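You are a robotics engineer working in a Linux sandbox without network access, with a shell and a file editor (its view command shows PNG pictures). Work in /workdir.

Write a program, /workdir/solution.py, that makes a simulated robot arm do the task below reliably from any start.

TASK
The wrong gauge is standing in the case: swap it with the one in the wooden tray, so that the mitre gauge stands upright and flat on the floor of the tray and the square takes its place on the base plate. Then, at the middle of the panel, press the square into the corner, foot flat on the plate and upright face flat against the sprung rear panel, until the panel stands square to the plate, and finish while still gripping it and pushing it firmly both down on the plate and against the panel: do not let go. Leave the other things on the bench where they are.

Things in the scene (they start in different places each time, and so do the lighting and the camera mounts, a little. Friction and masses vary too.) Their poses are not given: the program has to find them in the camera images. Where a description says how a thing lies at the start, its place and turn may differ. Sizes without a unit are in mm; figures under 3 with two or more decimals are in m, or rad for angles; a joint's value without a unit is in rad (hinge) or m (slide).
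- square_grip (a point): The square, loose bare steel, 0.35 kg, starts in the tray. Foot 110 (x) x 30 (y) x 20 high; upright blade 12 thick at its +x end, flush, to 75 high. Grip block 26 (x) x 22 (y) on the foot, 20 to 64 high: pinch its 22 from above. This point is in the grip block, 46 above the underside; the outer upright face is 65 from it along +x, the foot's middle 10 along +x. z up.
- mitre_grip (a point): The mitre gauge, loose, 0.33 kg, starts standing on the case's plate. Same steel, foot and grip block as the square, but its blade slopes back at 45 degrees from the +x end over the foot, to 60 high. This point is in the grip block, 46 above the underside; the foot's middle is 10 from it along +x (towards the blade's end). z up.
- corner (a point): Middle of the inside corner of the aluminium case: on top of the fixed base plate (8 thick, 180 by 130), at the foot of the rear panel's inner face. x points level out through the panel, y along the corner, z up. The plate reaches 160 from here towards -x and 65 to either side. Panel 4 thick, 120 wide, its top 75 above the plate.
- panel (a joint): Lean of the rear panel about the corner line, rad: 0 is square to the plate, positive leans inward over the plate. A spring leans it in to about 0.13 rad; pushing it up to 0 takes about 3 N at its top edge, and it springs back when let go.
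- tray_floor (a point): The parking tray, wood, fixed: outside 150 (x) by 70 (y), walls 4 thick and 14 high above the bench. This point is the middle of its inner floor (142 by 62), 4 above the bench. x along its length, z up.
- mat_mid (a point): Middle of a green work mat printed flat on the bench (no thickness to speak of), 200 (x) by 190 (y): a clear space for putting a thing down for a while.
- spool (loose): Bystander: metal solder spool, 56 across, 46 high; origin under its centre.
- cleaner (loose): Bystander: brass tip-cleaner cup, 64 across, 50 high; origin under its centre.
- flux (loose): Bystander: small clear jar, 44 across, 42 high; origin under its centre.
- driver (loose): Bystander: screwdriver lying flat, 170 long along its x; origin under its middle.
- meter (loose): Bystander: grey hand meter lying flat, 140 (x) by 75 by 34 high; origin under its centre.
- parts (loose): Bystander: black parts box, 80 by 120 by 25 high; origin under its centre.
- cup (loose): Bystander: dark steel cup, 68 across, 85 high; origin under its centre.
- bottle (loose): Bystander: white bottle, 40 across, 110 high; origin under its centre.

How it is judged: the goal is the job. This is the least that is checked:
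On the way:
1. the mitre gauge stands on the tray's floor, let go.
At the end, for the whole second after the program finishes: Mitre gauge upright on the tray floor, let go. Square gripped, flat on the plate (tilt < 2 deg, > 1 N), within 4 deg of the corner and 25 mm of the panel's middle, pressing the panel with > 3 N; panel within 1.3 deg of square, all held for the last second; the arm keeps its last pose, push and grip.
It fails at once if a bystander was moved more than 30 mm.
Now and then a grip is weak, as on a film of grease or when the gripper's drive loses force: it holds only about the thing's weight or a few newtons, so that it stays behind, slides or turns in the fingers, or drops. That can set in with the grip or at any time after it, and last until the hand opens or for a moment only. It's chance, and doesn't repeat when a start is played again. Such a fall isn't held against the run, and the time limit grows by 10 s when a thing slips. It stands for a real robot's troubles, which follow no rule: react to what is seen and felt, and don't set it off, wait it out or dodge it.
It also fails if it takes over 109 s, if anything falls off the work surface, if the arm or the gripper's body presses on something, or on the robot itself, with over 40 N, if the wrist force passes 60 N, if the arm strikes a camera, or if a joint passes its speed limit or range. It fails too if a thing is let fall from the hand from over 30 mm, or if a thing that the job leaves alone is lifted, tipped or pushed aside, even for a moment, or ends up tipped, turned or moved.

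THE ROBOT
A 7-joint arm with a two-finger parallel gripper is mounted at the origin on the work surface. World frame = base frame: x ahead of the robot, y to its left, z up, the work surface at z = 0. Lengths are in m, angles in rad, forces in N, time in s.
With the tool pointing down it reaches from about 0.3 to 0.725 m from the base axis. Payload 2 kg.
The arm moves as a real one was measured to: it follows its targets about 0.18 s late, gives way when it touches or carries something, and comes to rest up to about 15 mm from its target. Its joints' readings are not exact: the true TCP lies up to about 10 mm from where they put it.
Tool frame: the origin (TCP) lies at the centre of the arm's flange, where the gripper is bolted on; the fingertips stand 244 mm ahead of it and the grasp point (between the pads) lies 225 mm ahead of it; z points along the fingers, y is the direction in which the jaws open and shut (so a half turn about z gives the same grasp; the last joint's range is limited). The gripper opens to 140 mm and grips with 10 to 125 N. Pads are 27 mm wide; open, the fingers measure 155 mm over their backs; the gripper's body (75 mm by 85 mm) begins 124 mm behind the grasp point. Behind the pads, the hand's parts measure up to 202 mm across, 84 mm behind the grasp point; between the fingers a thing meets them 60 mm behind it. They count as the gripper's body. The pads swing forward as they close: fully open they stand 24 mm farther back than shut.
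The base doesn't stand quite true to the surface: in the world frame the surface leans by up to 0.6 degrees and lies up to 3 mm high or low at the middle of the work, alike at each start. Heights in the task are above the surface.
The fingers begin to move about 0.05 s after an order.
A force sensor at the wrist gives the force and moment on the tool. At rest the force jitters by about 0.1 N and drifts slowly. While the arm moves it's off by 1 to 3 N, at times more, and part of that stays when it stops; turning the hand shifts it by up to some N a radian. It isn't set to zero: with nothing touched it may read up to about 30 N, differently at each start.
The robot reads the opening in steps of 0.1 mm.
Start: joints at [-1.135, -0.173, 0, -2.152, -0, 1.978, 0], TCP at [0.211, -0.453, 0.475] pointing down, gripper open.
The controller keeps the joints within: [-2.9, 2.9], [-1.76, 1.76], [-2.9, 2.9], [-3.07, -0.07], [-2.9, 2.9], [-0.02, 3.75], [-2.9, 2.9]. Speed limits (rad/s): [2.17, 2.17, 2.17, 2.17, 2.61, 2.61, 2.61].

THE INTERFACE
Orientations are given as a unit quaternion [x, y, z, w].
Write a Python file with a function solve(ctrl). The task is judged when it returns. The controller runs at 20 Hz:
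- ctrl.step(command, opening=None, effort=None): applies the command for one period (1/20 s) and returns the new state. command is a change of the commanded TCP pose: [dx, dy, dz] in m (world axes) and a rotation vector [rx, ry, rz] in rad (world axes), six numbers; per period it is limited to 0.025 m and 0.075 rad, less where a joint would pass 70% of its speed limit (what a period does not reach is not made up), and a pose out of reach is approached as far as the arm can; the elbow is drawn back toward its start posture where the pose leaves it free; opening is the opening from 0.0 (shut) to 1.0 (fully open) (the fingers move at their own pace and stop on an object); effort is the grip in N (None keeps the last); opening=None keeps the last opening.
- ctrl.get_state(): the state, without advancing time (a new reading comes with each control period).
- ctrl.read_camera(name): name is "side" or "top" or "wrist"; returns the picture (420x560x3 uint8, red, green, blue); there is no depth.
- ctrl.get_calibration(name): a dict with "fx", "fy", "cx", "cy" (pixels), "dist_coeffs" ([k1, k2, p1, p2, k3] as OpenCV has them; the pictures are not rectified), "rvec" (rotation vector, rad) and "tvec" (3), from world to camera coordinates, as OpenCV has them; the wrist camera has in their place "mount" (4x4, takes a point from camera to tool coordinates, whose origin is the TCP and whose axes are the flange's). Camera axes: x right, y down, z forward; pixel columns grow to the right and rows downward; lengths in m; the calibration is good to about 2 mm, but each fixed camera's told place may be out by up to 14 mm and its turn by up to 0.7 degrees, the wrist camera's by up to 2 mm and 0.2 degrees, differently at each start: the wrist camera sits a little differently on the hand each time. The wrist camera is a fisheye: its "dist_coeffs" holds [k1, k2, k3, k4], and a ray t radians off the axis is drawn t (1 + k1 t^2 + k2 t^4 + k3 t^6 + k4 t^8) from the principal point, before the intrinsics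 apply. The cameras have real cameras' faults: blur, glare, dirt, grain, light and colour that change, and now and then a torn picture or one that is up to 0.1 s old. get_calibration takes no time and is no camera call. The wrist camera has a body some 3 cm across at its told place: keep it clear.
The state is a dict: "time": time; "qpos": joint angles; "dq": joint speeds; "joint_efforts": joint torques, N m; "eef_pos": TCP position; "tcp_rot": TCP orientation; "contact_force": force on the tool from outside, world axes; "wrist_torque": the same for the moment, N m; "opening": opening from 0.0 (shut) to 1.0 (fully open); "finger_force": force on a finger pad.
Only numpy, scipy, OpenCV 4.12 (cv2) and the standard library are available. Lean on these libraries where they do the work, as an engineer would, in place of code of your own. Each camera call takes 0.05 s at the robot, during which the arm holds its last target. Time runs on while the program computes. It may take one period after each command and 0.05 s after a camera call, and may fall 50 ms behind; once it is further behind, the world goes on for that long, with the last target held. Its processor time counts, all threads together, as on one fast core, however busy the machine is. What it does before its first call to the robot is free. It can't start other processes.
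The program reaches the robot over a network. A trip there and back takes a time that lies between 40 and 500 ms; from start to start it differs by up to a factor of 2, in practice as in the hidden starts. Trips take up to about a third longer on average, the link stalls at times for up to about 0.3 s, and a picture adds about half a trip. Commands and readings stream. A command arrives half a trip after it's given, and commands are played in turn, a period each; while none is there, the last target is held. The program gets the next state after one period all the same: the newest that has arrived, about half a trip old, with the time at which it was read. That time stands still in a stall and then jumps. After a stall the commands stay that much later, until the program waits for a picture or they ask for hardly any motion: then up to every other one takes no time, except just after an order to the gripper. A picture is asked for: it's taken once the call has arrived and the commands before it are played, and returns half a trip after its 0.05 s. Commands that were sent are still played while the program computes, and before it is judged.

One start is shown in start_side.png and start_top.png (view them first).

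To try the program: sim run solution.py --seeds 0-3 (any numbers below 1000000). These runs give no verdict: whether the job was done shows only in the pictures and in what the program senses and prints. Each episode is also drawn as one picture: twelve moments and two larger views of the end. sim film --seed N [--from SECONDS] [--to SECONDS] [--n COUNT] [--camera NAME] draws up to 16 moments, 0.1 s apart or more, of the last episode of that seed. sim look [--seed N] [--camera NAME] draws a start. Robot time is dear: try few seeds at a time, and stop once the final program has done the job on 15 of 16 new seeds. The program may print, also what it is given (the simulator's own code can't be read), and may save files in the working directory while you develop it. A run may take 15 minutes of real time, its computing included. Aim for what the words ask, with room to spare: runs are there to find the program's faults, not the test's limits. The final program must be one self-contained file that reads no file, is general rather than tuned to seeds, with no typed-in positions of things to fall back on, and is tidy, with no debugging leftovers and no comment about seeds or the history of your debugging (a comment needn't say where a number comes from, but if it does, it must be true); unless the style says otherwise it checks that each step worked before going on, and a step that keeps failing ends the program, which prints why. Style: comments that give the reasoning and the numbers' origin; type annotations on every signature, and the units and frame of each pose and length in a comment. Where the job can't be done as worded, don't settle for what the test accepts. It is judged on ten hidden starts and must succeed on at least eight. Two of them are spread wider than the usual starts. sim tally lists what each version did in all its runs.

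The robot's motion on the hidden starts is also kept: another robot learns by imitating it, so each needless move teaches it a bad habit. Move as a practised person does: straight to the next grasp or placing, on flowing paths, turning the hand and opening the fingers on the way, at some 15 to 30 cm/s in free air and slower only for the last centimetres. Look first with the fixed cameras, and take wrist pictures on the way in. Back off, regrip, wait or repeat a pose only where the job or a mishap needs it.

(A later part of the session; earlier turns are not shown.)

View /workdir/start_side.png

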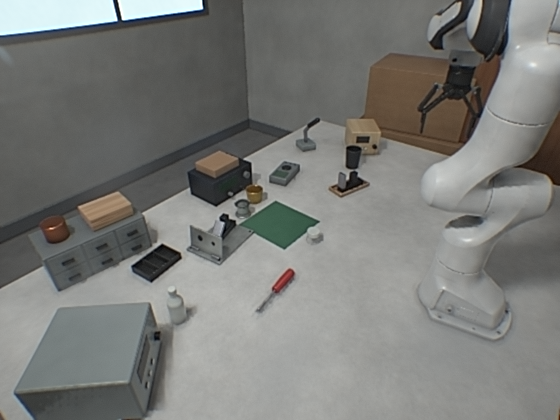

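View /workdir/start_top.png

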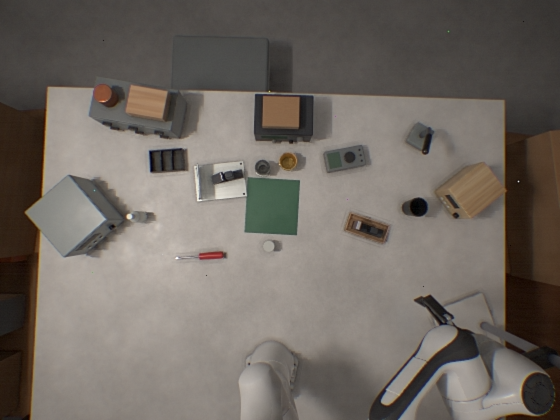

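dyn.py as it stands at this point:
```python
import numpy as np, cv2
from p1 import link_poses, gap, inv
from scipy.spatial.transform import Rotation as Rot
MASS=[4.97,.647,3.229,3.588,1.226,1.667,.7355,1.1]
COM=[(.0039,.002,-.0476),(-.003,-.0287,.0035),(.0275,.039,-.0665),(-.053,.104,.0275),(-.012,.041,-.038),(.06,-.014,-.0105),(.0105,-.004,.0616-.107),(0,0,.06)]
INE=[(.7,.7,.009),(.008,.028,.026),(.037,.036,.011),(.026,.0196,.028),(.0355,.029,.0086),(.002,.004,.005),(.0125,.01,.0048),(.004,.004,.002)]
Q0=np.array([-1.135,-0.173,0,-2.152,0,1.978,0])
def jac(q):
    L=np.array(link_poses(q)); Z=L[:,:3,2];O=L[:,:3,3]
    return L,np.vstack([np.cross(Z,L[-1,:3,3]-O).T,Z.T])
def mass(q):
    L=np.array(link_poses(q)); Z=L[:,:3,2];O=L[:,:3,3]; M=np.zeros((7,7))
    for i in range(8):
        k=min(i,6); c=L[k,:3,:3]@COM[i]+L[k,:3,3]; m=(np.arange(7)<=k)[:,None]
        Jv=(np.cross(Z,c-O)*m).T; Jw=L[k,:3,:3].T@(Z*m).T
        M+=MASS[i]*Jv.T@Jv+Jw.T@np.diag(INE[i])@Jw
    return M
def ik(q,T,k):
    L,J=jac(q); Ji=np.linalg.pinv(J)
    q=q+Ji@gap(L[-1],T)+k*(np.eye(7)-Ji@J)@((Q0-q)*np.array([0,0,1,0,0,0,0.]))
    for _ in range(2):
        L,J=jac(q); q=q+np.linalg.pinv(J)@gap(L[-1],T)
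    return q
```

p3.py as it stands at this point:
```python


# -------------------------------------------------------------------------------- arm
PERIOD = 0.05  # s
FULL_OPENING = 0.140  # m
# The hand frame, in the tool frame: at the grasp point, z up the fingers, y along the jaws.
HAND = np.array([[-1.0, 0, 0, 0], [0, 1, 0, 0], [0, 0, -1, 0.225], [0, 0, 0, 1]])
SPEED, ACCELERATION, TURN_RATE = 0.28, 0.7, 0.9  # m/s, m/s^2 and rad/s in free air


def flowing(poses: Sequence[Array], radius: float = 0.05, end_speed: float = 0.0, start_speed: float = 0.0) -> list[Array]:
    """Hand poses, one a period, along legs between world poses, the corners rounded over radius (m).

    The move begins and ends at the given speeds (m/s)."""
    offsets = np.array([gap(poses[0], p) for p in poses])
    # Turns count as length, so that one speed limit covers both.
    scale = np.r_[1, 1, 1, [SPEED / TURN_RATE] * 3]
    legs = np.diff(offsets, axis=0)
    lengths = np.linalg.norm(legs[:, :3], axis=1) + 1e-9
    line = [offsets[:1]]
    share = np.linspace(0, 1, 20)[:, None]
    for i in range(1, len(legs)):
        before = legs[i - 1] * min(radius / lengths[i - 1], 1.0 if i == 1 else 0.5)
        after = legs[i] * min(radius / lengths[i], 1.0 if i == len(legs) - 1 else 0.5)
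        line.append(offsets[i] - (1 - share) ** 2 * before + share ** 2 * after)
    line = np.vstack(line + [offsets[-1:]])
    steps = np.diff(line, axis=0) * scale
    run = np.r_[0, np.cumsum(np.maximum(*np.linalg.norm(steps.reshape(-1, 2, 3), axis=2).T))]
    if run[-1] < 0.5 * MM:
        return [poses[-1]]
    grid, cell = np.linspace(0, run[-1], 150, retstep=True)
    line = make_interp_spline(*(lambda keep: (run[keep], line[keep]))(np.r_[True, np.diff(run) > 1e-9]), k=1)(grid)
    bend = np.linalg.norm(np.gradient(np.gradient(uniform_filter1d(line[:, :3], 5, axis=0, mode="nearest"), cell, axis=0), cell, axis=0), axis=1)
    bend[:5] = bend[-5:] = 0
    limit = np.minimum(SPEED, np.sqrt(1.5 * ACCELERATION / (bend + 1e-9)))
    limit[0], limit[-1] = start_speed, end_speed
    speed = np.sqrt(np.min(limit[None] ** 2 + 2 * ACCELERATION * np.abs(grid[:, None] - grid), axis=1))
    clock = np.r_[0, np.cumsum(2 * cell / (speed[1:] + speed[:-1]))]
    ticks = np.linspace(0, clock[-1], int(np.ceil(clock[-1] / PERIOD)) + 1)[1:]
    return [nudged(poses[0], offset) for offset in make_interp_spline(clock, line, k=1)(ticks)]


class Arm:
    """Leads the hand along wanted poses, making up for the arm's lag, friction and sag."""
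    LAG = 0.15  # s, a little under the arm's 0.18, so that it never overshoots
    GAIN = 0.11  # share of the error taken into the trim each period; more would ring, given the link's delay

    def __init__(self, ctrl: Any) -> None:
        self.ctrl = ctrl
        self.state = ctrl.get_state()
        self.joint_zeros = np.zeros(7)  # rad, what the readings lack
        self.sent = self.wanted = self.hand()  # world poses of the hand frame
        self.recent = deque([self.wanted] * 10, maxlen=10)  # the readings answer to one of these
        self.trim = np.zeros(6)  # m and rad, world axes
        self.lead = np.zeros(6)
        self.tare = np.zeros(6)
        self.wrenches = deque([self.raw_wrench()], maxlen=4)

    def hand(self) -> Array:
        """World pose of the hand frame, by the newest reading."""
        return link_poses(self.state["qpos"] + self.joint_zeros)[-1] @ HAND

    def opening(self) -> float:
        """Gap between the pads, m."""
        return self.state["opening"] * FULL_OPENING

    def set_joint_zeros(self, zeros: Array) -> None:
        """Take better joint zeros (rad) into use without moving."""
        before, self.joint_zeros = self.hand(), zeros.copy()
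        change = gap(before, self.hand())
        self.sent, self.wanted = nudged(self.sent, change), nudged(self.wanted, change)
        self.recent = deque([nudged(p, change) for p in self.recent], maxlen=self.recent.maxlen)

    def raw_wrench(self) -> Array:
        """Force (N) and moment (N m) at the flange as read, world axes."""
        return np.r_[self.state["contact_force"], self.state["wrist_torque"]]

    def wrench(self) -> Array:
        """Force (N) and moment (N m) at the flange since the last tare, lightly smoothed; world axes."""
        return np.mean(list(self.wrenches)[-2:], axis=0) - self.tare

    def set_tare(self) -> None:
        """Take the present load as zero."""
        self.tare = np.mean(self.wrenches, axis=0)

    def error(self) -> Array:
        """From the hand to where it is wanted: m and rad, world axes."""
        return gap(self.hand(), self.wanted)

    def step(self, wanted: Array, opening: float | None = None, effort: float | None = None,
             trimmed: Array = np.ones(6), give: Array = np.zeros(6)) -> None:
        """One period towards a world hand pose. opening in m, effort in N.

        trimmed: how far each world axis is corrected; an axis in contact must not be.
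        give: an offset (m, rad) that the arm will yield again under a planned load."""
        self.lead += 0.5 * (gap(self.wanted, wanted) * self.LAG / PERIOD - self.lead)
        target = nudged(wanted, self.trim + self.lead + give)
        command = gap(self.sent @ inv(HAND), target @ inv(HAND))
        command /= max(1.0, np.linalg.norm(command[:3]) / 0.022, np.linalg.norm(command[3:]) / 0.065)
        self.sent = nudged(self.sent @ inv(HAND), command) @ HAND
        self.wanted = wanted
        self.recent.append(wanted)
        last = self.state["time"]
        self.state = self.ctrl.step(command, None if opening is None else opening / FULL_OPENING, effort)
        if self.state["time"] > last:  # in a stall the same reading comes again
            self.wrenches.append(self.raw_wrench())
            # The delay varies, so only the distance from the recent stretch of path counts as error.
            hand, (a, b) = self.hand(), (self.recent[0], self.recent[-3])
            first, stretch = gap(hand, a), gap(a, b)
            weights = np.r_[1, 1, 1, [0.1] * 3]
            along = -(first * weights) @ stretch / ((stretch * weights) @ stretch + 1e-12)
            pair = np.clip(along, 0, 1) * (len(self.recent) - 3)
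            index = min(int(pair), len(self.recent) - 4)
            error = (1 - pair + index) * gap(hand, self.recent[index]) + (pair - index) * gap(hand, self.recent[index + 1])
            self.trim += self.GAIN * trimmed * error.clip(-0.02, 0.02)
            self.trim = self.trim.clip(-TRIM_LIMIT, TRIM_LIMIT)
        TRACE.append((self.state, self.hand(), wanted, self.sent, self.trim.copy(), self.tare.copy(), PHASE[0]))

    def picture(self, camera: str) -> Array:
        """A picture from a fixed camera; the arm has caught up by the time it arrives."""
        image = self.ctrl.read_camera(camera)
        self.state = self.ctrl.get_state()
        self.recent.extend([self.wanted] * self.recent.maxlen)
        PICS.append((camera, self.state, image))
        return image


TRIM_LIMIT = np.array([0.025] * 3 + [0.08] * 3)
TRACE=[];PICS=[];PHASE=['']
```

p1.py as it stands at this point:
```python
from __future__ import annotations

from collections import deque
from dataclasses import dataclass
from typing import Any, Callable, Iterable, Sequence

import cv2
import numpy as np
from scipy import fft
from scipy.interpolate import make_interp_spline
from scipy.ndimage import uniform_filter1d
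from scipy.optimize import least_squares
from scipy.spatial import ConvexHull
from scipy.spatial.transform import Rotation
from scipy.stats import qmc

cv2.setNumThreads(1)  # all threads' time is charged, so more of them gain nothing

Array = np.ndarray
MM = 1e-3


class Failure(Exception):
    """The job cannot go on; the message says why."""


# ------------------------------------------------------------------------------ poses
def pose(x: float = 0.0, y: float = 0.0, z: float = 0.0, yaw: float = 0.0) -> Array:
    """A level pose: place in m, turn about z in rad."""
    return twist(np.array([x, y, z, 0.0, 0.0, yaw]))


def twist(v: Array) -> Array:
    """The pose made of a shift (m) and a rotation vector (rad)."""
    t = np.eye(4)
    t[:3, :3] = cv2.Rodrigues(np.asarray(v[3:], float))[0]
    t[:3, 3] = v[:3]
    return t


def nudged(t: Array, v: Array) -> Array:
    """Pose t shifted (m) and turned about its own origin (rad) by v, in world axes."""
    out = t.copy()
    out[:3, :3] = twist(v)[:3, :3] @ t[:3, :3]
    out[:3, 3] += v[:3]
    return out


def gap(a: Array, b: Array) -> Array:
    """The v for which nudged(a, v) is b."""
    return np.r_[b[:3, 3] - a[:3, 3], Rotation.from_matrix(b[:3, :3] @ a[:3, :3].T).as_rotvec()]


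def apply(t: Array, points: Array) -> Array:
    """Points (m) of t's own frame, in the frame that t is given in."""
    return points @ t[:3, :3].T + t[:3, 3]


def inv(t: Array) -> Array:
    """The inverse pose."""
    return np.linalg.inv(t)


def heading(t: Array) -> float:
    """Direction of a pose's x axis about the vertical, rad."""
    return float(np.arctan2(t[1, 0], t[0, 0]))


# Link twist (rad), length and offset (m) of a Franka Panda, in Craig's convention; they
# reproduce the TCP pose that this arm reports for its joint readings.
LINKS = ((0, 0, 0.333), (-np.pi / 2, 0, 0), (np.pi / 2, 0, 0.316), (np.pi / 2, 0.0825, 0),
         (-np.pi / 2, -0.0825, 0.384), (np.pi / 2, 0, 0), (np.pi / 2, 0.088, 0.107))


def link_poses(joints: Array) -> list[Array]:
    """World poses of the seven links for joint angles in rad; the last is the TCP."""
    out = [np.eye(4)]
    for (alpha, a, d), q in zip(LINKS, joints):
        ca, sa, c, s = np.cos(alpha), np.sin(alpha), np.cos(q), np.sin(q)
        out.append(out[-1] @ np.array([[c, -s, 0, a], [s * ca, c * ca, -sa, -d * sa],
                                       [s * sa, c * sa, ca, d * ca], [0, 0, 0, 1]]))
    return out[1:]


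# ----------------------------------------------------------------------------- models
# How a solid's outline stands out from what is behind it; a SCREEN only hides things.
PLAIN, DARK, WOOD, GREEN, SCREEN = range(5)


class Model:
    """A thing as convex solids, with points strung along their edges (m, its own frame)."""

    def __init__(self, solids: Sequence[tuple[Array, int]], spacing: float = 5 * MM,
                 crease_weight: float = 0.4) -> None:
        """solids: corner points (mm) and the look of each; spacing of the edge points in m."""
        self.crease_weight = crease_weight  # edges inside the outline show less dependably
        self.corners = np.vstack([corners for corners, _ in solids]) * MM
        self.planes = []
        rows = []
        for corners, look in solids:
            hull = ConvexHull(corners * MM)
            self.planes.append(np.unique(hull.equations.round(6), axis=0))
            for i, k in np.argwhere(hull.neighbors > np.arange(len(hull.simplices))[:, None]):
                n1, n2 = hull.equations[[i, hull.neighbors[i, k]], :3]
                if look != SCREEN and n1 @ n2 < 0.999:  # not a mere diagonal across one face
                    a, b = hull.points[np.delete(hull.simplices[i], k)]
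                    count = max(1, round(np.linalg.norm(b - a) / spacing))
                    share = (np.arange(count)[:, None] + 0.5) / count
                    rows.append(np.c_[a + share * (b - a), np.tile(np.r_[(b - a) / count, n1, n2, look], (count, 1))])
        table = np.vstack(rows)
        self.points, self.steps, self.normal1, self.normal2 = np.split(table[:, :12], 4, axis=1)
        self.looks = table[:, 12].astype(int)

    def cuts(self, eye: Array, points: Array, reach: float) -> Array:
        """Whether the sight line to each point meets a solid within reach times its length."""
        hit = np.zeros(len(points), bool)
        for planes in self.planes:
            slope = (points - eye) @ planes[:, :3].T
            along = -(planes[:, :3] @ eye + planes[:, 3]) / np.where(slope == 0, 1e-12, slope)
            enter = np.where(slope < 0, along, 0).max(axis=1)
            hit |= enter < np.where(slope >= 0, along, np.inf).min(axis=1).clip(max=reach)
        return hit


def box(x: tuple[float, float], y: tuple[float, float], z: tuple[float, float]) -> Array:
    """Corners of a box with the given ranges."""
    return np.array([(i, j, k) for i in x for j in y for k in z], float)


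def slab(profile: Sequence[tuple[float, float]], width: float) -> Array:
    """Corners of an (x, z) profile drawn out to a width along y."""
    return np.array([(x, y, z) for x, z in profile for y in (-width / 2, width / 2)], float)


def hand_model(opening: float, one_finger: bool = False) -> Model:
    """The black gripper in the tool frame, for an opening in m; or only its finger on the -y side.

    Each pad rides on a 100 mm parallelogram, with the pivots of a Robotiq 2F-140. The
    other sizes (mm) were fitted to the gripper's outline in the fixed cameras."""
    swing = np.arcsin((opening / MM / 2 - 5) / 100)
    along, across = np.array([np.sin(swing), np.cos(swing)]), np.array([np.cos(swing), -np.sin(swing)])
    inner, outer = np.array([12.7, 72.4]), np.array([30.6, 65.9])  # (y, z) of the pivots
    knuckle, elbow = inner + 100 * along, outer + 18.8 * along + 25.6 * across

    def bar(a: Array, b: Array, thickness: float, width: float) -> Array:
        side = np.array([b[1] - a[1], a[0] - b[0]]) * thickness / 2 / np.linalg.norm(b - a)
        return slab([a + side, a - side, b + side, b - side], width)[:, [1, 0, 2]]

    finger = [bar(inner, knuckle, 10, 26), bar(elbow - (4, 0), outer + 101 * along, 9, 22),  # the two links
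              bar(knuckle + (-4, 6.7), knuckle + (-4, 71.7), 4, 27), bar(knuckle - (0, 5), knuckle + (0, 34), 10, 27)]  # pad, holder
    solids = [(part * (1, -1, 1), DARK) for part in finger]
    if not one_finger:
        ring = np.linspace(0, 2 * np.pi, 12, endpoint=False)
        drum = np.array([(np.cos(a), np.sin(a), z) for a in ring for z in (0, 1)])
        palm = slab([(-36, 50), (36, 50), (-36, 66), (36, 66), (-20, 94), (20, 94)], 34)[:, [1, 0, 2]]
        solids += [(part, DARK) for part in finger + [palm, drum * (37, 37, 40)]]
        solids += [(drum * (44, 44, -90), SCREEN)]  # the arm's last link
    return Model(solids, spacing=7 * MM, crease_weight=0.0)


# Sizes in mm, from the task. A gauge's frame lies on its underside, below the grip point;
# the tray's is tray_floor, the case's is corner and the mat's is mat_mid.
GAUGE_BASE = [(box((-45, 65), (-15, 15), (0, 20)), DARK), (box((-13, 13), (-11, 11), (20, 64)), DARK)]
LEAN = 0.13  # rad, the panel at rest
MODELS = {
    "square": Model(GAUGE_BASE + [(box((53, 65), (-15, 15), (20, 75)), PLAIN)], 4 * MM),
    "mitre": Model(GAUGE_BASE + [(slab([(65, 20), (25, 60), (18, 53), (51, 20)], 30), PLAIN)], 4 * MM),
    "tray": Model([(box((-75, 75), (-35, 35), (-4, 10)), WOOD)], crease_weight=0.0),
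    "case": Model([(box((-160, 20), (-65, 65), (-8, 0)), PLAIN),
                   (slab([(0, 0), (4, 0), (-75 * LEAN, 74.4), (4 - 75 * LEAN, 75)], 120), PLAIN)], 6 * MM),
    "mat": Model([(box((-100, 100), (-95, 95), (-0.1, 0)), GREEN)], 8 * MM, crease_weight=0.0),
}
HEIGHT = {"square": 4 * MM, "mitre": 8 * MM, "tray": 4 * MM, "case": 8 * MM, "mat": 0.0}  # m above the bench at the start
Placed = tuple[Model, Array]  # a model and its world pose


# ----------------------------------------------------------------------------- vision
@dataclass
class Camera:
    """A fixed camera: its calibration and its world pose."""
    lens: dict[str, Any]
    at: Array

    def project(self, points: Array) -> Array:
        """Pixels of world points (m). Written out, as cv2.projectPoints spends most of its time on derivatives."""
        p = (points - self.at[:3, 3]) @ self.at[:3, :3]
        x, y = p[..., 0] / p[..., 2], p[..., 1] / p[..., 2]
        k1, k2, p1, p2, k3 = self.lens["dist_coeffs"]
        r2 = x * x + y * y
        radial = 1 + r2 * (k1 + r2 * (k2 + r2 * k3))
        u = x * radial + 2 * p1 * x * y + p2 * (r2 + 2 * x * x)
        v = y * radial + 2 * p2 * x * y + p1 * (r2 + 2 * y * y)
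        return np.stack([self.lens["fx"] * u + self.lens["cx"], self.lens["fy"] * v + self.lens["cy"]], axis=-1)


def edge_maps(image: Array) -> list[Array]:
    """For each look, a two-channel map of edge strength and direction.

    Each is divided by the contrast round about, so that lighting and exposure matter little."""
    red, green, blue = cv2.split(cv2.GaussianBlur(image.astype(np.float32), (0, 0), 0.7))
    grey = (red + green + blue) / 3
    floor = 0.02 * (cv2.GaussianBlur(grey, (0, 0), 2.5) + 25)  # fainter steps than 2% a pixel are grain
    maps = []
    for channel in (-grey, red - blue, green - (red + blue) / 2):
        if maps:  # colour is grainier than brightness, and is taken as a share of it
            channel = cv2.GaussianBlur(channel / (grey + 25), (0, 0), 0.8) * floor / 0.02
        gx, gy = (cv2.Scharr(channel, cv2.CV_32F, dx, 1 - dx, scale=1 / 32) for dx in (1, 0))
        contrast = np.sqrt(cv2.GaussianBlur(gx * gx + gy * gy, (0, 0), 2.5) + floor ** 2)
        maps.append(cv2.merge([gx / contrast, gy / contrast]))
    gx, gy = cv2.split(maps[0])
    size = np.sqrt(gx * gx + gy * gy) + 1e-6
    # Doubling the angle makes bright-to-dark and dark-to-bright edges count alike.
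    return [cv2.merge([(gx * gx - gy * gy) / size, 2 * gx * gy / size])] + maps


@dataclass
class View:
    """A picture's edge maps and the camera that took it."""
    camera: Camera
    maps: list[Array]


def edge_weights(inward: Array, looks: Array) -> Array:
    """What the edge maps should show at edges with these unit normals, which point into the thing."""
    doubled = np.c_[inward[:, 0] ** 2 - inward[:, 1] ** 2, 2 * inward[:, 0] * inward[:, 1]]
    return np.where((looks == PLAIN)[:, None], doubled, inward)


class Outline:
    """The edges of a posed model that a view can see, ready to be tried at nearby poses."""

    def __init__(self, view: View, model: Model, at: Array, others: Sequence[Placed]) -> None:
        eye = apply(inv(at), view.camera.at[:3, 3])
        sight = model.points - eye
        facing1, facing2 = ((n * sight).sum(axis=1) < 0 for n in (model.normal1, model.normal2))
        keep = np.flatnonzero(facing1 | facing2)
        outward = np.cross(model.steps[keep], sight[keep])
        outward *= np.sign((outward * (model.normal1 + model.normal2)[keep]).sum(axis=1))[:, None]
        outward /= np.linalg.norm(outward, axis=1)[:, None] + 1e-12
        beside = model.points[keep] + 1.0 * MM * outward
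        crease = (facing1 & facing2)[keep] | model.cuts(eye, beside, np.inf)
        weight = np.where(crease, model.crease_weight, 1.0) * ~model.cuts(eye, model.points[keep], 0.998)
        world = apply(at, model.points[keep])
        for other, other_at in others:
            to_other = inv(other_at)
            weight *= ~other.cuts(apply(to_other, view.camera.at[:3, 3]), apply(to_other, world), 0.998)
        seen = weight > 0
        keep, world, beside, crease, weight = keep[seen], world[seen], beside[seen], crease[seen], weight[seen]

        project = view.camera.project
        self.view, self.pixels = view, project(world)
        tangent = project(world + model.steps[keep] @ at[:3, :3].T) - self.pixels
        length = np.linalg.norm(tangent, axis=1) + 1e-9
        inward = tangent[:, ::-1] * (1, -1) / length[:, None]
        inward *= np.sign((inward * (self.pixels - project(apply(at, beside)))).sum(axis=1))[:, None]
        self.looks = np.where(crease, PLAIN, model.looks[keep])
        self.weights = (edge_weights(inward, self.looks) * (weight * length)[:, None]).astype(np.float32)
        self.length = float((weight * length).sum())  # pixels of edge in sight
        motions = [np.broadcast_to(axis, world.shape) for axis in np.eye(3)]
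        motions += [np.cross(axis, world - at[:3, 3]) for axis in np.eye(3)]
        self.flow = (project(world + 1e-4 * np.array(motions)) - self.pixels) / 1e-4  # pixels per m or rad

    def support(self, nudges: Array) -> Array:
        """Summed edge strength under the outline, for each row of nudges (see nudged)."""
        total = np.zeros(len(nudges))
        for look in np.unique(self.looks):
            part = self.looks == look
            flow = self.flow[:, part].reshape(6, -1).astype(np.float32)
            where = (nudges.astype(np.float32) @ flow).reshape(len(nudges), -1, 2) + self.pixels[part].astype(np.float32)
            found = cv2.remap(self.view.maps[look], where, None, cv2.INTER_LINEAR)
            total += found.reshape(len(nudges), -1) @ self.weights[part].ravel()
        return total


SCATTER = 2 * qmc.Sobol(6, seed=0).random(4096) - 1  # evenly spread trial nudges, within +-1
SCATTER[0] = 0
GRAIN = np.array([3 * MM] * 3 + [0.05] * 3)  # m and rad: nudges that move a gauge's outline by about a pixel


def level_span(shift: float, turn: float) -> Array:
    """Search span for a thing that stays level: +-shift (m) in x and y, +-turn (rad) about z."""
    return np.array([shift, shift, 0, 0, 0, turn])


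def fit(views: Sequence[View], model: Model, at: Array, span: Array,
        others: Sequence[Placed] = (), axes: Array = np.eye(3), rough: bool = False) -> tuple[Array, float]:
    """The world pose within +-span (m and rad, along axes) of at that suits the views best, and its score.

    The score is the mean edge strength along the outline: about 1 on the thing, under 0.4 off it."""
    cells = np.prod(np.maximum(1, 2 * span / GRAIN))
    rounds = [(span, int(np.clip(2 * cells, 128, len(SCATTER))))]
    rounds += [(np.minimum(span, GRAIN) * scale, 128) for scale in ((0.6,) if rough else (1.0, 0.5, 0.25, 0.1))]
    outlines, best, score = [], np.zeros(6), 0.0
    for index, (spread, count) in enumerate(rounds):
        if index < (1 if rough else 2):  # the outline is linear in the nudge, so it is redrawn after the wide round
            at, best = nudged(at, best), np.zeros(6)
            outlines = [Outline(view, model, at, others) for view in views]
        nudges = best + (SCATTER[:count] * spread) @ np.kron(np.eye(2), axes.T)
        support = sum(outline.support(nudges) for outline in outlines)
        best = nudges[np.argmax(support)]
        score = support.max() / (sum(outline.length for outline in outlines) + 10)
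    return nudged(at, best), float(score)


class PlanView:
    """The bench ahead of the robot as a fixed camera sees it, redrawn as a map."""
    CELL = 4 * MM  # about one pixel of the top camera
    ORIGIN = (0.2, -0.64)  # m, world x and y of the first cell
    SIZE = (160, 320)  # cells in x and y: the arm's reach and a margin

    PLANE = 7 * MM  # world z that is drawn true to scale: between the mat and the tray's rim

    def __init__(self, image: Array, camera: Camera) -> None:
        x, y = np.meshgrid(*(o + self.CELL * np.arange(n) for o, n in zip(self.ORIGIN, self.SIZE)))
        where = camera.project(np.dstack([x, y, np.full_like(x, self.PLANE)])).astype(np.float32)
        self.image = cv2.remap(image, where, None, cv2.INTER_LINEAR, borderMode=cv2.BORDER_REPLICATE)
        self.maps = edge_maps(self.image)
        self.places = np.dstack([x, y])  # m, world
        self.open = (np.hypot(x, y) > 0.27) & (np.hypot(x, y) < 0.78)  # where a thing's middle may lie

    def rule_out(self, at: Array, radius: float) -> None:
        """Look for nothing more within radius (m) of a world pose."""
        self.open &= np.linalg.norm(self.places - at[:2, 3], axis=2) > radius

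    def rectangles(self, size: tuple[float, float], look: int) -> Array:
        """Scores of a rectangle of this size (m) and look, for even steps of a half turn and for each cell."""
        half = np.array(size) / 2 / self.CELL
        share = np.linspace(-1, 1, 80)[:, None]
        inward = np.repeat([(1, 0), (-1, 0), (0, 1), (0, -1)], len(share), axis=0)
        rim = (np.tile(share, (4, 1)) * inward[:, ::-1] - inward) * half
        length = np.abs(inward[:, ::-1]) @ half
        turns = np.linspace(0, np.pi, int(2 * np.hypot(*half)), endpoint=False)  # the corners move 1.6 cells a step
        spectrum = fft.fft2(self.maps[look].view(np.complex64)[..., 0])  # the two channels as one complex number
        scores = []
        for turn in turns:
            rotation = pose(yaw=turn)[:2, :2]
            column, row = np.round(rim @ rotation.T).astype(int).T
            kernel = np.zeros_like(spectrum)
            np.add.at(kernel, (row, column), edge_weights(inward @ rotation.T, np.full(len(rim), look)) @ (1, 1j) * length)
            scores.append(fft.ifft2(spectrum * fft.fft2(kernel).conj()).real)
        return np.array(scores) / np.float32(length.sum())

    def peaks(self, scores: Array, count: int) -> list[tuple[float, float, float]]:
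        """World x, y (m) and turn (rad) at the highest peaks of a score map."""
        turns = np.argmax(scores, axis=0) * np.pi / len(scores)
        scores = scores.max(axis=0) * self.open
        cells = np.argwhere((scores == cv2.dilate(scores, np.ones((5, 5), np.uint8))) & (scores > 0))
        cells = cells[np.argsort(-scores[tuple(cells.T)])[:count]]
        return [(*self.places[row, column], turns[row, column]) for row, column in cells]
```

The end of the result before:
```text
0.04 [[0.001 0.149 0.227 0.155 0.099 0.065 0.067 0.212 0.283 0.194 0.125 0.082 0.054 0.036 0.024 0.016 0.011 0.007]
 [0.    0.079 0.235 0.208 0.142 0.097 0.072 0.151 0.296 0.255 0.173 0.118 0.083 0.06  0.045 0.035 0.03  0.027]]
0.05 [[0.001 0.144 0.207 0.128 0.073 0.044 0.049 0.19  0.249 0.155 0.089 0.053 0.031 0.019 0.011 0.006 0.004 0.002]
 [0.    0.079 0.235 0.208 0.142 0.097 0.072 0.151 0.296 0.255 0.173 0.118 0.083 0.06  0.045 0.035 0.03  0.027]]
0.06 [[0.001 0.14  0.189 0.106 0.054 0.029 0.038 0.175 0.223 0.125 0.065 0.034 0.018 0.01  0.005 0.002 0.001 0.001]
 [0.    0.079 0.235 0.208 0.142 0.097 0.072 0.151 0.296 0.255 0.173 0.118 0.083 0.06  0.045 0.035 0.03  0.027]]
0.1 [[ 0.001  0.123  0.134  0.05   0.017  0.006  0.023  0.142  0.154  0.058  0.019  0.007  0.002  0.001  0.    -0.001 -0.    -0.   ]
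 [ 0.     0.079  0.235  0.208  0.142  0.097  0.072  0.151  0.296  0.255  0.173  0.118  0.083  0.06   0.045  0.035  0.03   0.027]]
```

```bash
cd /workdir; cat > id1.py <<'E'
import pickle; from dyn import *
from scipy.optimize import least_squares
from scipy.interpolate import interp1d
np.set_printoptions(precision=3,suppress=True,linewidth=200)
def T4(P,Q): T=np.eye(4);T[:3,:3]=Rot.from_quat(Q).as_matrix();T[:3,3]=P;return T
runs=[]
for f in ('ex1','ex2'):
    cal,ims,log=pickle.load(open(f'data/{f}.pkl','rb'))
    ts=np.array([l[3]['time'] for l in log]); q=np.array([l[3]['qpos'] for l in log])
    pt=np.array([i[1]['time'] for i in ims[2:]]); seg=np.searchsorted(pt,ts,side='right'); k=np.arange(len(ts)); tp=np.zeros(len(ts))
    for s in np.unique(seg): m=seg==s; tp[m]=np.percentile(ts[m]-.05*k[m],70)+.05*k[m]
    QD=[]
    for kk in (.03,.05):
        x=q[0].copy(); x=Q0+q[0]-q[0]; x=q[0].copy(); o=[]
        for P,Q,op,s in log: x=ik(x,T4(P,Q),kk); o.append(x)
        QD.append(o)
    u,iu=np.unique(ts,return_index=True); dt=.01; t=np.arange(ts[0],ts[-1],dt); qi=interp1d(u,q[iu],axis=0)(t)
    J=np.array([jac(x)[1] for x in qi[::5]]).repeat(5,0); M=np.array([mass(x) for x in qi[::5]]).repeat(5,0)
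    runs.append((t,tp,np.array(QD),J,M,u,q[iu]))
def sim(P,r,ri):
    t,tp,QD,J,M,u,qm=r; B=len(P); E=np.exp(P)
    Kq,Dq,Fc,Ar=E[:,:7],E[:,7:14],E[:,14:21],E[:,21:28]; Kx=E[:,28:30].repeat(3,1); Dx=E[:,30:32].repeat(3,1); v0=E[:,32:33]; w=(E[:,33:34]-.03)/.02
    qd=np.array([interp1d(tp+E[b,34+ri],QD[0]*(1-w[b])+QD[1]*w[b],axis=0,bounds_error=False,fill_value=(QD[0][0],QD[0][-1]))(t) for b in range(B)])
    q=np.tile(qm[0],(B,1)); v=np.zeros((B,7)); out=[]; I=np.eye(7); dt=.01
    for i in range(len(t)):
        if i%5==0:
            K=Kq[:,:,None]*I+np.einsum('ki,bk,kj->bij',J[i],Kx,J[i]); D=Dq[:,:,None]*I+np.einsum('ki,bk,kj->bij',J[i],Dx,J[i]); Mm=M[i]+Ar[:,:,None]*I
        rhs=((Mm@v[...,None])+dt*K@(qd[:,i]-q)[...,None])
        for _ in range(2):
            c=Fc/np.sqrt(v*v+v0**2); v=np.linalg.solve(Mm+dt*(D+c[:,:,None]*I),rhs)[...,0]
        q=q+dt*v; out.append(q)
    out=interp1d(t+dt,np.array(out),axis=0,fill_value='extrapolate')(u)
    return (out-qm[:,None]).transpose(1,0,2)
p0=np.log(np.r_[40,30,50,25,35,25,10, 4,6,5,5,3,2,1, .5,.9,.7,1,.8,.45,.4, [.15]*7, 400,15,37,2,.002,.04,.13,.13])
pw=np.r_[[5]*7,[1.5]*7,[.5]*7,[.7]*7,10,10,2,2,.5,1,.5,.5]
def res(P):
    return np.hstack([sim(P,r,i).reshape(len(P),-1)/.01 for i,r in enumerate(runs)]+[(P-p0)*pw])
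def jf(p):
    R=res(np.vstack([p,p+1e-2*np.eye(len(p))])); return ((R[1:]-R[0])/1e-2).T
print(np.sqrt((res(p0[None])**2).mean()))
s=least_squares(lambda p:res(p[None])[0],p0,jf,loss='soft_l1',f_scale=.3,max_nfev=14)
E=np.exp(s.x); print(np.sqrt((s.fun**2).mean())); 
for n,x in zip('Kq Dq Fc Ar rest'.split(),np.split(E,[7,14,21,28])): print(n,x)
np.save('data/par.npy',E)
for i,r in enumerate(runs): print(np.sqrt((sim(s.x[None],r,i)[0]**2).mean(0))*1000)
E
time OMP_NUM_THREADS=1 python id1.py
```

```text
Traceback (most recent call last):
  File "/workdir/id1.py", line 17, in <module>
    u,iu=np.unique(ts,return_index=True); dt=.01; t=np.arange(ts[0],ts[-1],dt); qi=interp1d(u,q[iu],axis=0)(t)
                                                                                   ~~~~~~~~~~~~~~~~~~~~~~~~^^^
ValueError: A value (20.550000000000015) in x_new is above the interpolation range's maximum value (20.55).

real	0m1.069s
user	0m0.959s
sys	0m0.072s
```

```bash
cd /workdir; sed -i 's/np.arange(ts\[0\],ts\[-1\],dt)/np.arange(ts[0],ts[-1]-.001,dt)/' id1.py; time OMP_NUM_THREADS=1 python id1.py
```

```text
4.087521712240231
0.9953724476568359
Kq [14.851 35.503 37.095 24.399 35.145 36.71   6.428]
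Dq [ 4.974 11.603  7.978  5.861  4.889  5.211  1.061]
Fc [0.335 0.456 0.38  1.399 0.862 0.654 0.25 ]
Ar [0.16  0.311 0.237 0.127 0.4   0.185 0.086]
rest [417.063   7.698  56.045   1.696   0.      0.041   0.221   0.242]
[2.742 4.447 3.584 4.872 1.203 3.471 3.08 ]
[ 6.82   4.192  6.989  3.641  0.747  2.281 34.27 ]

real	0m7.795s
user	0m7.664s
sys	0m0.120s
```

```bash
cd /workdir; python - <<'E'
s=open('id1.py').read()
s=s.replace('''for f in ('ex1','ex2'):
    cal,ims,log=pickle.load(open(f'data/{f}.pkl','rb'))
''','''HAND = np.array([[-1.0, 0, 0, 0], [0, 1, 0, 0], [0, 0, -1, 0.225], [0, 0, 0, 1]])
for f in ('ex1','ex2','r10'):
    if f=='r10':
        T,ims,cal=pickle.load(open(f'data/{f}.pkl','rb')); log=[]
        for st,h,w,sent,*_ in T:
            if st['time']>8.4: break
            rep=link_poses(st['qpos'])[-1]; X=sent@inv(HAND); from p1 import nudged
            X=nudged(X,gap(h@inv(HAND),rep)); log.append((X[:3,3],Rot.from_matrix(X[:3,:3]).as_quat(),0,st))
    else: cal,ims,log=pickle.load(open(f'data/{f}.pkl','rb'))
    if f=='ex2': log=[l for l in log if l[3]['time']<11.3]
''')
s=s.replace("rhs=((Mm@v[...,None])+dt*K@(qd[:,i]-q)[...,None])","qf=qf+(qd[:,i]-qf)*(1-np.exp(-dt/E[:,37:38]))\n        rhs=((Mm@v[...,None])+dt*K@(qf-q)[...,None])+(dt*J[i][2][:,None]*-3.4 if ri==2 and t[i]>5.95 else 0)")
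s=s.replace("out=[]; I=","qf=q.copy(); out=[]; I=").replace(".04,.13,.13]",".04,.15,.15,.15,.03]").replace(".5,1,.5,.5]",".5,1,.5,.5,.5,.3]").replace("max_nfev=14","max_nfev=30")
s+='''
for i,r in enumerate(runs):
    e=sim(s.x[None],r,i)[0]; J=np.array([jac(q)[1] for q in r[6]]); x=np.einsum('nij,nj->ni',J,e); x[:,:3]+=np.cross(x[:,3:],[0,0,-.225]); print(np.sqrt((x**2).mean(0))*1000)
'''
open('id1.py','w').write(s)
E
time OMP_NUM_THREADS=1 python id1.py
```

```text
2.4756751500271186
0.49203696427492954
Kq [ 4.072 36.213 80.796 37.41  39.332 33.715  9.969]
Dq [ 2.218  9.185 11.231  9.465  5.2    3.697  1.622]
Fc [0.35  0.774 0.438 1.659 0.963 0.692 0.373]
Ar [0.082 0.228 0.879 0.082 0.121 0.131 0.081]
rest [423.166  11.251  47.189   1.682   0.      0.039   0.208   0.236   0.255   0.033]
[2.159 4.306 3.89  4.699 1.68  2.996 3.062]
[5.638 5.665 5.978 5.11  1.11  2.333 3.488]
[11.242  5.752  9.485  4.223  2.664  4.463  5.422]
[0.822 1.286 0.956 1.238 2.482 2.376]
[1.448 1.691 0.898 2.44  2.117 1.508]
[2.52  2.175 2.757 2.083 6.922 3.175]

real	0m10.569s
user	0m10.381s
sys	0m0.144s
```

```bash
cd /workdir; python - <<'E'
s=open('id1.py').read()
s=s.replace("M=np.array([mass(x) for x in qi[::5]]).repeat(5,0)","M=np.array([mw(x) for x in qi[::5]]).repeat(5,0)")
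s=s.replace("runs=[]","""runs=[]
def mw(q):
    L,J=jac(q); Z=L[:,:3,2];O=L[:,:3,3]; Jw=np.cross(Z,O[4]-O).T; Jw[:,4:]=0; return np.array([Jw.T@Jw,J[:3].T@J[:3]])""")
s=s.replace("Mm=M[i]+Ar","Mm=M[i][0]*E[:,38,None,None]+M[i][1]*E[:,39,None,None]+Ar").replace(".15,.15,.15,.03]",".2,.2,.2,.03,3,2]").replace(".5,.5,.5,.3]",".5,.5,.5,.3,.5,.5]").replace("[[5]*7,[1.5]*7,[.5]*7,[.7]*7,10,10","[[200]*7,[3]*7,[1]*7,[2]*7,200,200").replace("[.15]*7","[.7,.7,.3,.3,.12,.12,.1]").replace("data/par.npy","data/par2.npy")
s+='''
T,ims,cal=pickle.load(open(f'data/r10.pkl','rb'))
for tt in (28,29,31.9):
    st,h,w,sent,trim,tare,ph=min(T,key=lambda x:abs(x[0]['time']-tt)); J=jac(st['qpos'])[1]; K=np.diag(E[:7])+J.T@np.diag(E[28:30].repeat(3))@J
    i0=min(T,key=lambda x:abs(x[0]['time']-23.1))[0]; W=np.r_[st['contact_force']-i0['contact_force'],st['wrist_torque']-i0['wrist_torque']]+[0,0,-3.4,0,0,0]
    print(W,gap(h@inv(HAND),sent@inv(HAND))*1000,-J@np.linalg.solve(K,J.T@W)*1000)
'''
open('id2.py','w').write(s)
E
time OMP_NUM_THREADS=1 python id2.py
```

```text
1.6557956623123304
0.5036521698927916
Kq [40.21  29.91  50.004 25.01  34.997 25.392  9.998]
Dq [6.274 6.518 5.569 6.207 3.163 2.332 1.42 ]
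Fc [0.444 0.798 0.497 1.393 0.978 0.636 0.48 ]
Ar [0.588 0.697 0.312 0.262 0.12  0.11  0.092]
rest [399.795  14.998  46.634   2.316   0.002   0.039   0.21    0.238   0.258   0.035   2.433   1.786]
[3.716 4.328 4.966 5.028 2.022 4.058 3.364]
[6.9   5.517 7.108 5.039 1.833 3.33  3.844]
[11.945  6.109  9.498  4.19   2.252  4.705  5.703]
[1.031 1.039 1.099 1.939 2.508 3.641]
[1.147 1.49  1.021 2.982 2.525 2.505]
[2.464 2.045 2.807 2.061 7.439 4.531]
[-11.446  -7.599  22.865  -1.494   3.702   0.105] [ 17.857   8.694 -44.955  55.904 -35.766  16.376] [ 14.435  13.853 -34.917  29.283 -54.293  -3.054]
[-13.126 -11.599  24.488  -3.125   4.282   0.139] [ 15.509  20.826 -45.494  69.936 -60.083  14.808] [ 16.796  23.184 -35.436  59.2   -70.412  -5.166]
[-18.881 -14.319  34.216  -4.583   6.284   0.12 ] [ 11.49   18.497 -55.262  70.172 -69.303  11.368] [  25.097   28.663  -48.395   82.872 -104.221   -7.303]

real	0m15.124s
user	0m14.850s
sys	0m0.249s
```

```bash
cd /workdir; cat > p3.py <<'E'


# -------------------------------------------------------------------------------- arm
PERIOD = 0.05  # s
FULL_OPENING = 0.140  # m
# The hand frame, in the tool frame: at the grasp point, z up the fingers, y along the jaws.
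HAND = np.array([[-1.0, 0, 0, 0], [0, 1, 0, 0], [0, 0, -1, 0.225], [0, 0, 0, 1]])
SPEED, ACCELERATION, TURN_RATE = 0.27, 0.6, 0.9  # m/s, m/s^2 and rad/s in free air
CREEP = 0.02  # m/s, when feeling for a contact
ALL_AXES, NO_AXES, ALL_BUT_Z = np.ones(6), np.zeros(6), np.array([1, 1, 0, 1, 1, 1])


def flowing(poses: Sequence[Array], radius: float = 0.05, creep_on: bool = False) -> list[Array]:
    """Hand poses, one a period, along legs between world poses, the corners rounded over radius (m).

    The move ends at rest, or with creep_on runs along the whole last leg at creeping speed."""
    corners = np.array([gap(poses[0], p) for p in poses])
    legs = np.diff(corners, axis=0)
    lengths = np.linalg.norm(legs[:, :3], axis=1) + 1e-9
    share = np.linspace(0, 1, 20)[:, None]
    line = [corners[:1]]
    for i in range(1, len(legs)):
        before = legs[i - 1] * min(radius / lengths[i - 1], 1.0 if i == 1 else 0.5)
        after = legs[i] * min(radius / lengths[i], 1.0 if i == len(legs) - 1 else 0.5)
        line.append(corners[i] - (1 - share) ** 2 * before + share ** 2 * after)
    line = np.vstack(line + [corners[-1:]])
    # Turns count as length, so that one speed limit covers both.
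    shifts, turns = np.linalg.norm(np.diff(line, axis=0).reshape(-1, 2, 3), axis=2).T
    run = np.r_[0, np.cumsum(np.maximum(shifts, turns * SPEED / TURN_RATE) + 1e-6)]
    grid, cell = np.linspace(0, run[-1], 200, retstep=True)
    line = make_interp_spline(run, line, k=1)(grid)
    direction = gaussian_filter1d(np.gradient(line[:, :3], cell, axis=0), 3, axis=0)
    bend = np.linalg.norm(np.gradient(direction, cell, axis=0), axis=1)
    limit = np.minimum(SPEED, np.sqrt(1.5 * ACCELERATION / (bend + 1e-9)))
    limit[0] = limit[-1] = 0
    if creep_on:
        limit[grid > run[-1] - lengths[-1]] = CREEP
    speed = np.sqrt(np.min(limit ** 2 + 2 * ACCELERATION * np.abs(grid[:, None] - grid), axis=1))
    clock = np.r_[0, np.cumsum(2 * cell / (speed[1:] + speed[:-1]))]
    ticks = np.arange(-2, clock[-1] / PERIOD + 3) * PERIOD
    path = uniform_filter1d(make_interp_spline(clock, line, k=1)(ticks.clip(0, clock[-1])), 5, axis=0, mode="nearest")
    return [nudged(poses[0], offset) for offset in path[1:]]


def jacobian(links: Sequence[Array], point: Array) -> Array:
    """World velocity of a point (m, world) and spin of the last given link, per joint speed."""
    frames = np.array(links)
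    out = np.zeros((6, 7))
    out[:, :len(links)] = np.c_[np.cross(frames[:, :3, 2], point - frames[:, :3, 3]), frames[:, :3, 2]].T
    return out


class Arm:
    """Leads the hand along wanted poses, making up for the arm's lag, friction and give.

    The fingertips yield some 4 mm a newton, and the readings come too late for stiff feedback.
    So the command is offset by what a spring-and-damper model says the arm will yield, and a
    slow trim takes out the rest. The model's numbers were fitted to logged moves."""
    JOINT_STIFFNESS = np.array([40, 30, 50, 25, 35, 25, 10])  # N m/rad
    JOINT_DAMPING = np.array([6.3, 6.5, 5.6, 6.2, 3.2, 2.3, 1.4])  # N m s/rad
    JOINT_FRICTION = np.array([0.44, 0.8, 0.5, 1.39, 0.98, 0.64, 0.48])  # N m
    JOINT_INERTIA = np.array([0.59, 0.7, 0.31, 0.26, 0.12, 0.11, 0.09])  # kg m^2
    FLANGE_STIFFNESS = np.repeat([400, 15], 3)  # N/m and N m/rad
    FLANGE_DAMPING = np.repeat([47, 2.3], 3)  # N s/m and N m s/rad
    WRIST_MASS, FLANGE_MASS = 2.4, 1.8  # kg
    ELBOW_PULL = 0.04  # share of joint 3's angle that the controller takes back each period
    TRIM_GAIN = 0.09  # share of the error taken into the trim each period; more rings, given the link's delay
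    TRIM_LIMIT = np.repeat([0.015, 0.05], 3)  # m and rad
    FF=0.9;V0=0.01;GATE=.06

    def __init__(self, ctrl: Any) -> None:
        self.ctrl = ctrl
        self.state = ctrl.get_state()
        self.joint_zeros = np.zeros(7)  # rad, what the readings lack
        self.posture = self.state["qpos"].copy()  # rad, the joints at the wanted pose
        self.rates = np.zeros(7)  # rad/s, of the posture
        self.sent = self.hand()  # world pose of the hand frame, as commanded so far
        self.recent = deque([self.sent] * 10, maxlen=10)  # wanted poses; a reading answers to one of these
        self.trim = np.zeros(6)  # m and rad, world axes
        self.load = np.zeros(6)  # N and N m expected on the hand at the grasp point, world axes
        self.tare = np.zeros(6)
        self.wrenches = deque([self.raw_wrench()], maxlen=4)

    @property
    def wanted(self) -> Array:
        """The latest wanted world pose of the hand frame."""
        return self.recent[-1]

    def hand(self) -> Array:
        """World pose of the hand frame, by the newest reading."""
        return link_poses(self.state["qpos"] + self.joint_zeros)[-1] @ HAND

    def opening(self) -> float:
        """Gap between the pads, m."""
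        return self.state["opening"] * FULL_OPENING

    def set_joint_zeros(self, zeros: Array) -> None:
        """Take better joint zeros (rad) into use without moving."""
        before, self.joint_zeros = self.hand(), zeros.copy()
        change = gap(before, self.hand())
        self.sent = nudged(self.sent, change)
        self.restart(nudged(self.wanted, change))

    def restart(self, wanted: Array) -> None:
        """Go on from rest at this world pose, as if it had been wanted all along."""
        self.recent.extend([wanted] * self.recent.maxlen)
        self.rates = np.zeros(7)

    def raw_wrench(self) -> Array:
        """Force (N) and moment (N m) at the flange as read, world axes."""
        return np.r_[self.state["contact_force"], self.state["wrist_torque"]]

    def wrench(self) -> Array:
        """Force (N) and moment (N m) at the flange since the last tare, lightly smoothed; world axes."""
        return np.mean(list(self.wrenches)[-2:], axis=0) - self.tare

    def set_tare(self) -> None:
        """Take the present load as zero."""
        self.tare = np.mean(self.wrenches, axis=0)

    def error(self) -> Array:
        """From the hand to where it is wanted: m and rad, world axes."""
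        return gap(self.hand(), self.wanted)

    def give(self, wanted: Array) -> Array:
        """How far (m and rad, world axes) the hand would fall short on moving on to this world pose."""
        links = link_poses(self.posture)
        hand = links[-1] @ HAND
        at_hand, at_flange = jacobian(links, hand[:3, 3]), jacobian(links, links[-1][:3, 3])
        at_wrist = jacobian(links[:4], links[4][:3, 3])[:3]
        inverse = np.linalg.pinv(at_hand, rcond=0.01)
        drift = -(np.eye(7) - inverse @ at_hand)[:, 2] * self.ELBOW_PULL * self.posture[2]
        rates = (inverse @ gap(self.wanted, wanted) + drift) / PERIOD
        self.posture += inverse @ gap(hand, wanted) + drift
        stiffness = np.diag(self.JOINT_STIFFNESS) + at_flange.T * self.FLANGE_STIFFNESS @ at_flange
        damping = np.diag(self.JOINT_DAMPING) + at_flange.T * self.FLANGE_DAMPING @ at_flange
        inertia = (np.diag(self.JOINT_INERTIA) + self.WRIST_MASS * at_wrist.T @ at_wrist
                   + self.FLANGE_MASS * at_flange[:3].T @ at_flange[:3])
        mean = (rates + self.rates) / 2
        torque = (inertia @ (rates - self.rates) / PERIOD + damping @ mean
                  + self.FF * self.JOINT_FRICTION * np.tanh(mean / self.V0) - at_hand.T @ self.load)
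        self.rates = rates
        return at_hand @ np.linalg.solve(stiffness, torque)

    def step(self, wanted: Array, opening: float | None = None, effort: float | None = None,
             trimmed: Array = ALL_AXES) -> None:
        """One period towards a world hand pose; opening in m, effort in N.

        trimmed: the world axes on which errors are corrected; one in contact must not be."""
        # Speed and acceleration are known for the pose before the newest, so that one is sent.
        target = nudged(self.wanted, self.trim + self.give(wanted))
        flange = self.sent @ inv(HAND)
        command = gap(flange, target @ inv(HAND))
        # Stay inside the controller's limits, since what it cuts off is lost without notice.
        command /= max(1.0, np.linalg.norm(command[:3]) / 0.024, np.linalg.norm(command[3:]) / 0.065)
        self.sent = nudged(flange, command) @ HAND
        self.recent.append(wanted)
        last = self.state["time"]
        self.state = self.ctrl.step(command, None if opening is None else opening / FULL_OPENING, effort)
        if self.state["time"] > last:  # in a stall the same reading comes again
            self.wrenches.append(self.raw_wrench())
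            # The delay varies, so only the distance from the recent stretch of path counts as error,
            # and less so at speed, where it says little about the error at rest.
            hand = self.hand()
            first, stretch = gap(hand, self.recent[0]), gap(self.recent[0], self.recent[-4])
            scaled = stretch * np.repeat([1, 0.1], 3)
            error = first + stretch * np.clip(-first @ scaled / (stretch @ scaled + 1e-12), 0, 1)
            travel = np.linalg.norm(gap(self.recent[0], wanted) * np.repeat([1, 0.3], 3))
            self.trim += self.TRIM_GAIN / (1 + (travel / self.GATE) ** 2) * trimmed * error
            self.trim = self.trim.clip(-self.TRIM_LIMIT, self.TRIM_LIMIT)
        TRACE.append((self.state, self.hand(), wanted, self.sent, self.trim.copy(), self.tare.copy(), PHASE[0]))

    def picture(self, camera: str) -> Array:
        """A picture from a fixed camera; the readings have caught up by the time it arrives."""
        image = self.ctrl.read_camera(camera)
        self.state = self.ctrl.get_state()
        self.restart(self.wanted)
        PICS.append((camera, self.state, image))
        return image


TRACE=[];PICS=[];PHASE=['']
E
sed -i 's/import uniform_filter1d/import gaussian_filter1d, uniform_filter1d/' p1.py
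cat > fake.py <<'E'
exec(open('p1.py').read()+open('p3.py').read())
import dyn
np.set_printoptions(precision=1,suppress=True,linewidth=200)
class Fake:
    def __init__(s,seed):
        r=np.random.default_rng(seed); E=np.load('data/par.npy' if seed%2 else 'data/par2.npy'); s.E=E; s.full=seed%2
        s.Fc=E[14:21]*r.uniform(.8,1.2,7); s.q=dyn.Q0.copy(); s.qd=s.q.copy(); s.qf=s.q.copy(); s.v=np.zeros(7); s.T=link_poses(s.q)[-1]; s.t=0; s.n=r.integers(3,6); s.h=[]; s.F=0; s.run(); s.true=[]
    def run(s):
        E=s.E; L,J=dyn.jac(s.q); K=np.diag(E[:7])+J.T*E[28:30].repeat(3)@J; D=np.diag(E[7:14])+J.T*E[30:32].repeat(3)@J
        Jw=jacobian(L[:4],L[4][:3,3])[:3]
        M=np.diag(E[21:28])+(dyn.mass(s.q) if s.full else E[38]*Jw.T@Jw+E[39]*J[:3].T@J[:3])
        for _ in range(5):
            s.qf+=(s.qd-s.qf)*.26; rhs=M@s.v+.01*(K@(s.qf-s.q)+J[2]*s.F)
            for _ in range(3): s.v=np.linalg.solve(M+.01*(D+np.diag(s.Fc/np.sqrt(s.v**2+.001**2))),rhs)
            s.q=s.q+.01*s.v
        s.t+=.05; s.h.append(dict(time=s.t,qpos=s.q,dq=s.v,contact_force=np.zeros(3),wrist_torque=np.zeros(3),opening=1))
    def get_state(s): return s.h[-1]
    def step(s,c,o=None,e=None):
        s.T=nudged(s.T,c); s.qd=dyn.ik(s.qd,s.T,.04); s.run(); return s.h[max(0,len(s.h)-1-s.n)]
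    def read_camera(s,n):
        for _ in range(s.n): s.run()
def trial(seed,show=False):
    r=np.random.default_rng(seed); f=Fake(seed); a=Arm(f); sg=r.choice([-1,1]); out=[]
    P=[pose(r.uniform(.42,.62),sg*r.uniform(.15,.35),.05,1.57+r.uniform(-.3,.3)),pose(.53,0,.047,1.57),pose(r.uniform(.42,.62),-sg*r.uniform(.15,.35),.05,1.57+r.uniform(-.3,.3))]
    up=lambda t,z: nudged(t,np.array([0,0,z,0,0,0])); true=lambda: link_poses(f.q)[-1]@HAND; low=0
    def go(p,**k):
        for w in flowing([a.wanted]+p,**k): a.step(w)
    for A,B in ((0,1),(2,0)):
        go(([up(a.wanted,.11)] if A else [])+[up(P[A],.11),up(P[A],.06)]); a.step(a.wanted)
        q=true(); a.picture('side'); out.append(gap(q,true()))
        go([up(P[A],.03),P[A]])
        for _ in range(3): a.step(a.wanted)
        out.append(gap(true(),P[A]))
        for _ in range(10): a.step(a.wanted,trimmed=NO_AXES)
        f.F=-3.4;a.load[2]=-3.4
        go([up(P[A],.08),up(P[B],.08),up(P[B],.012),P[B]],creep_on=True); out.append(gap(true(),P[B]))
        f.F=0;a.load[2]=0
        for _ in range(6): a.step(a.wanted,trimmed=NO_AXES)
    return np.array(out)*1e3,f.t
if __name__=='__main__':
  for FF,V0,G,GT in ((.9,.01,.09,.06),(1,.01,.09,.06),(.8,.01,.09,.06),(.9,.003,.09,.06),(.9,.03,.09,.06),(.9,.01,.05,.06),(.9,.01,.13,.06),(.9,.01,.09,.03),(.9,.01,.09,.15)):
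    Arm.FF,Arm.V0,Arm.TRIM_GAIN,Arm.GATE=FF,V0,G,GT
    R=[trial(s) for s in range(8)]; X=np.array([x for x,t in R]); print(FF,V0,G,GT,'t',R[0][1])
    for k in range(3): print('    ',np.sqrt((X[:,k::3]**2).mean((0,1))),np.abs(X[:,k::3]).max((0,1)))
E
time OMP_NUM_THREADS=1 python fake.py
```

```text
0.9 0.01 0.09 0.06 t 16.050000000000093
     [0.5 0.7 0.1 1.7 1.4 1.4] [1.2 1.1 0.2 4.3 3.7 2.2]
     [0.8 0.7 2.1 1.7 1.8 1.9] [1.5 1.4 2.8 4.5 3.6 3.7]
     [0.6 1.2 1.7 2.7 1.1 3.5] [1.7 2.1 2.5 6.5 1.8 6.9]
1 0.01 0.09 0.06 t 16.050000000000093
     [0.4 0.7 0.3 1.1 1.2 1.8] [1.1 1.2 0.7 3.1 3.  3. ]
     [0.8 0.8 2.3 1.6 1.9 1.7] [1.4 1.4 3.  4.2 3.8 3.8]
     [0.5 1.1 1.9 2.4 1.  3.7] [1.2 2.  2.7 4.3 2.  7. ]
0.8 0.01 0.09 0.06 t 16.050000000000093
     [0.6 0.8 0.3 2.4 1.8 1.2] [1.4 1.2 0.8 5.1 4.2 2.1]
     [1.  0.7 1.9 2.  1.9 2.5] [2.5 1.4 2.8 4.5 3.4 5.7]
     [0.8 1.2 1.4 3.5 1.2 3.5] [1.9 2.4 2.5 8.6 2.8 6.7]
0.9 0.003 0.09 0.06 t 16.050000000000093
     [0.5 0.7 0.1 1.6 1.6 1.5] [1.3 1.1 0.4 4.4 3.8 2.5]
     [0.7 0.6 2.1 1.7 1.6 1.6] [1.2 1.2 2.8 4.2 3.  3.3]
     [0.6 1.2 1.9 2.4 1.3 3.4] [1.6 2.  2.7 6.1 2.2 5.6]
0.9 0.03 0.09 0.06 t 16.050000000000093
     [0.4 0.8 0.3 2.4 1.  1.2] [0.6 1.3 0.6 5.5 2.6 2.4]
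     [0.9 0.9 2.2 2.4 2.4 3.1] [1.8 1.7 3.3 5.4 4.5 6.3]
     [0.7 1.5 1.  4.9 1.4 4.1] [ 1.2  2.9  2.1 10.2  2.7  7.7]
0.9 0.01 0.05 0.06 t 16.050000000000093
     [0.4 0.6 0.1 1.4 1.2 1.3] [0.9 1.1 0.2 3.6 3.2 2.6]
     [0.7 0.9 1.9 1.8 1.6 1.9] [1.2 1.4 2.8 3.3 3.4 4.4]
     [0.6 1.  1.2 2.3 0.9 2.6] [1.2 2.  2.  5.1 1.3 5. ]
0.9 0.01 0.13 0.06 t 16.050000000000093
     [0.6 1.  0.2 2.  1.6 1.7] [1.4 1.5 0.4 4.9 4.1 2.8]
     [0.9 0.8 1.9 2.4 2.2 2.1] [2.  1.9 3.  6.  4.  5.8]
     [0.9 1.2 2.1 2.9 1.4 4.7] [2.2 2.  3.1 7.1 2.9 8.8]
0.9 0.01 0.09 0.03 t 16.050000000000093
     [0.4 0.6 0.1 1.3 1.1 1.3] [0.9 1.1 0.3 3.4 3.  2.9]
     [0.6 0.8 1.2 1.9 1.5 2. ] [1.3 1.4 1.6 4.2 3.2 4.3]
     [0.6 1.  0.5 2.4 1.  2.3] [1.3 2.  1.1 5.8 1.5 4.8]
0.9 0.01 0.09 0.15 t 16.050000000000093
     [0.7 1.  0.3 2.4 2.  1.8] [1.7 1.6 0.6 5.2 4.9 3.2]
     [0.9 0.7 3.1 2.  2.1 2.5] [1.7 1.5 4.1 5.3 3.6 6.2]
     [1.3 1.4 2.9 2.8 1.4 6.3] [2.9 2.4 4.6 6.2 2.6 9.9]

real	0m36.862s
user	0m36.641s
sys	0m0.164s
```

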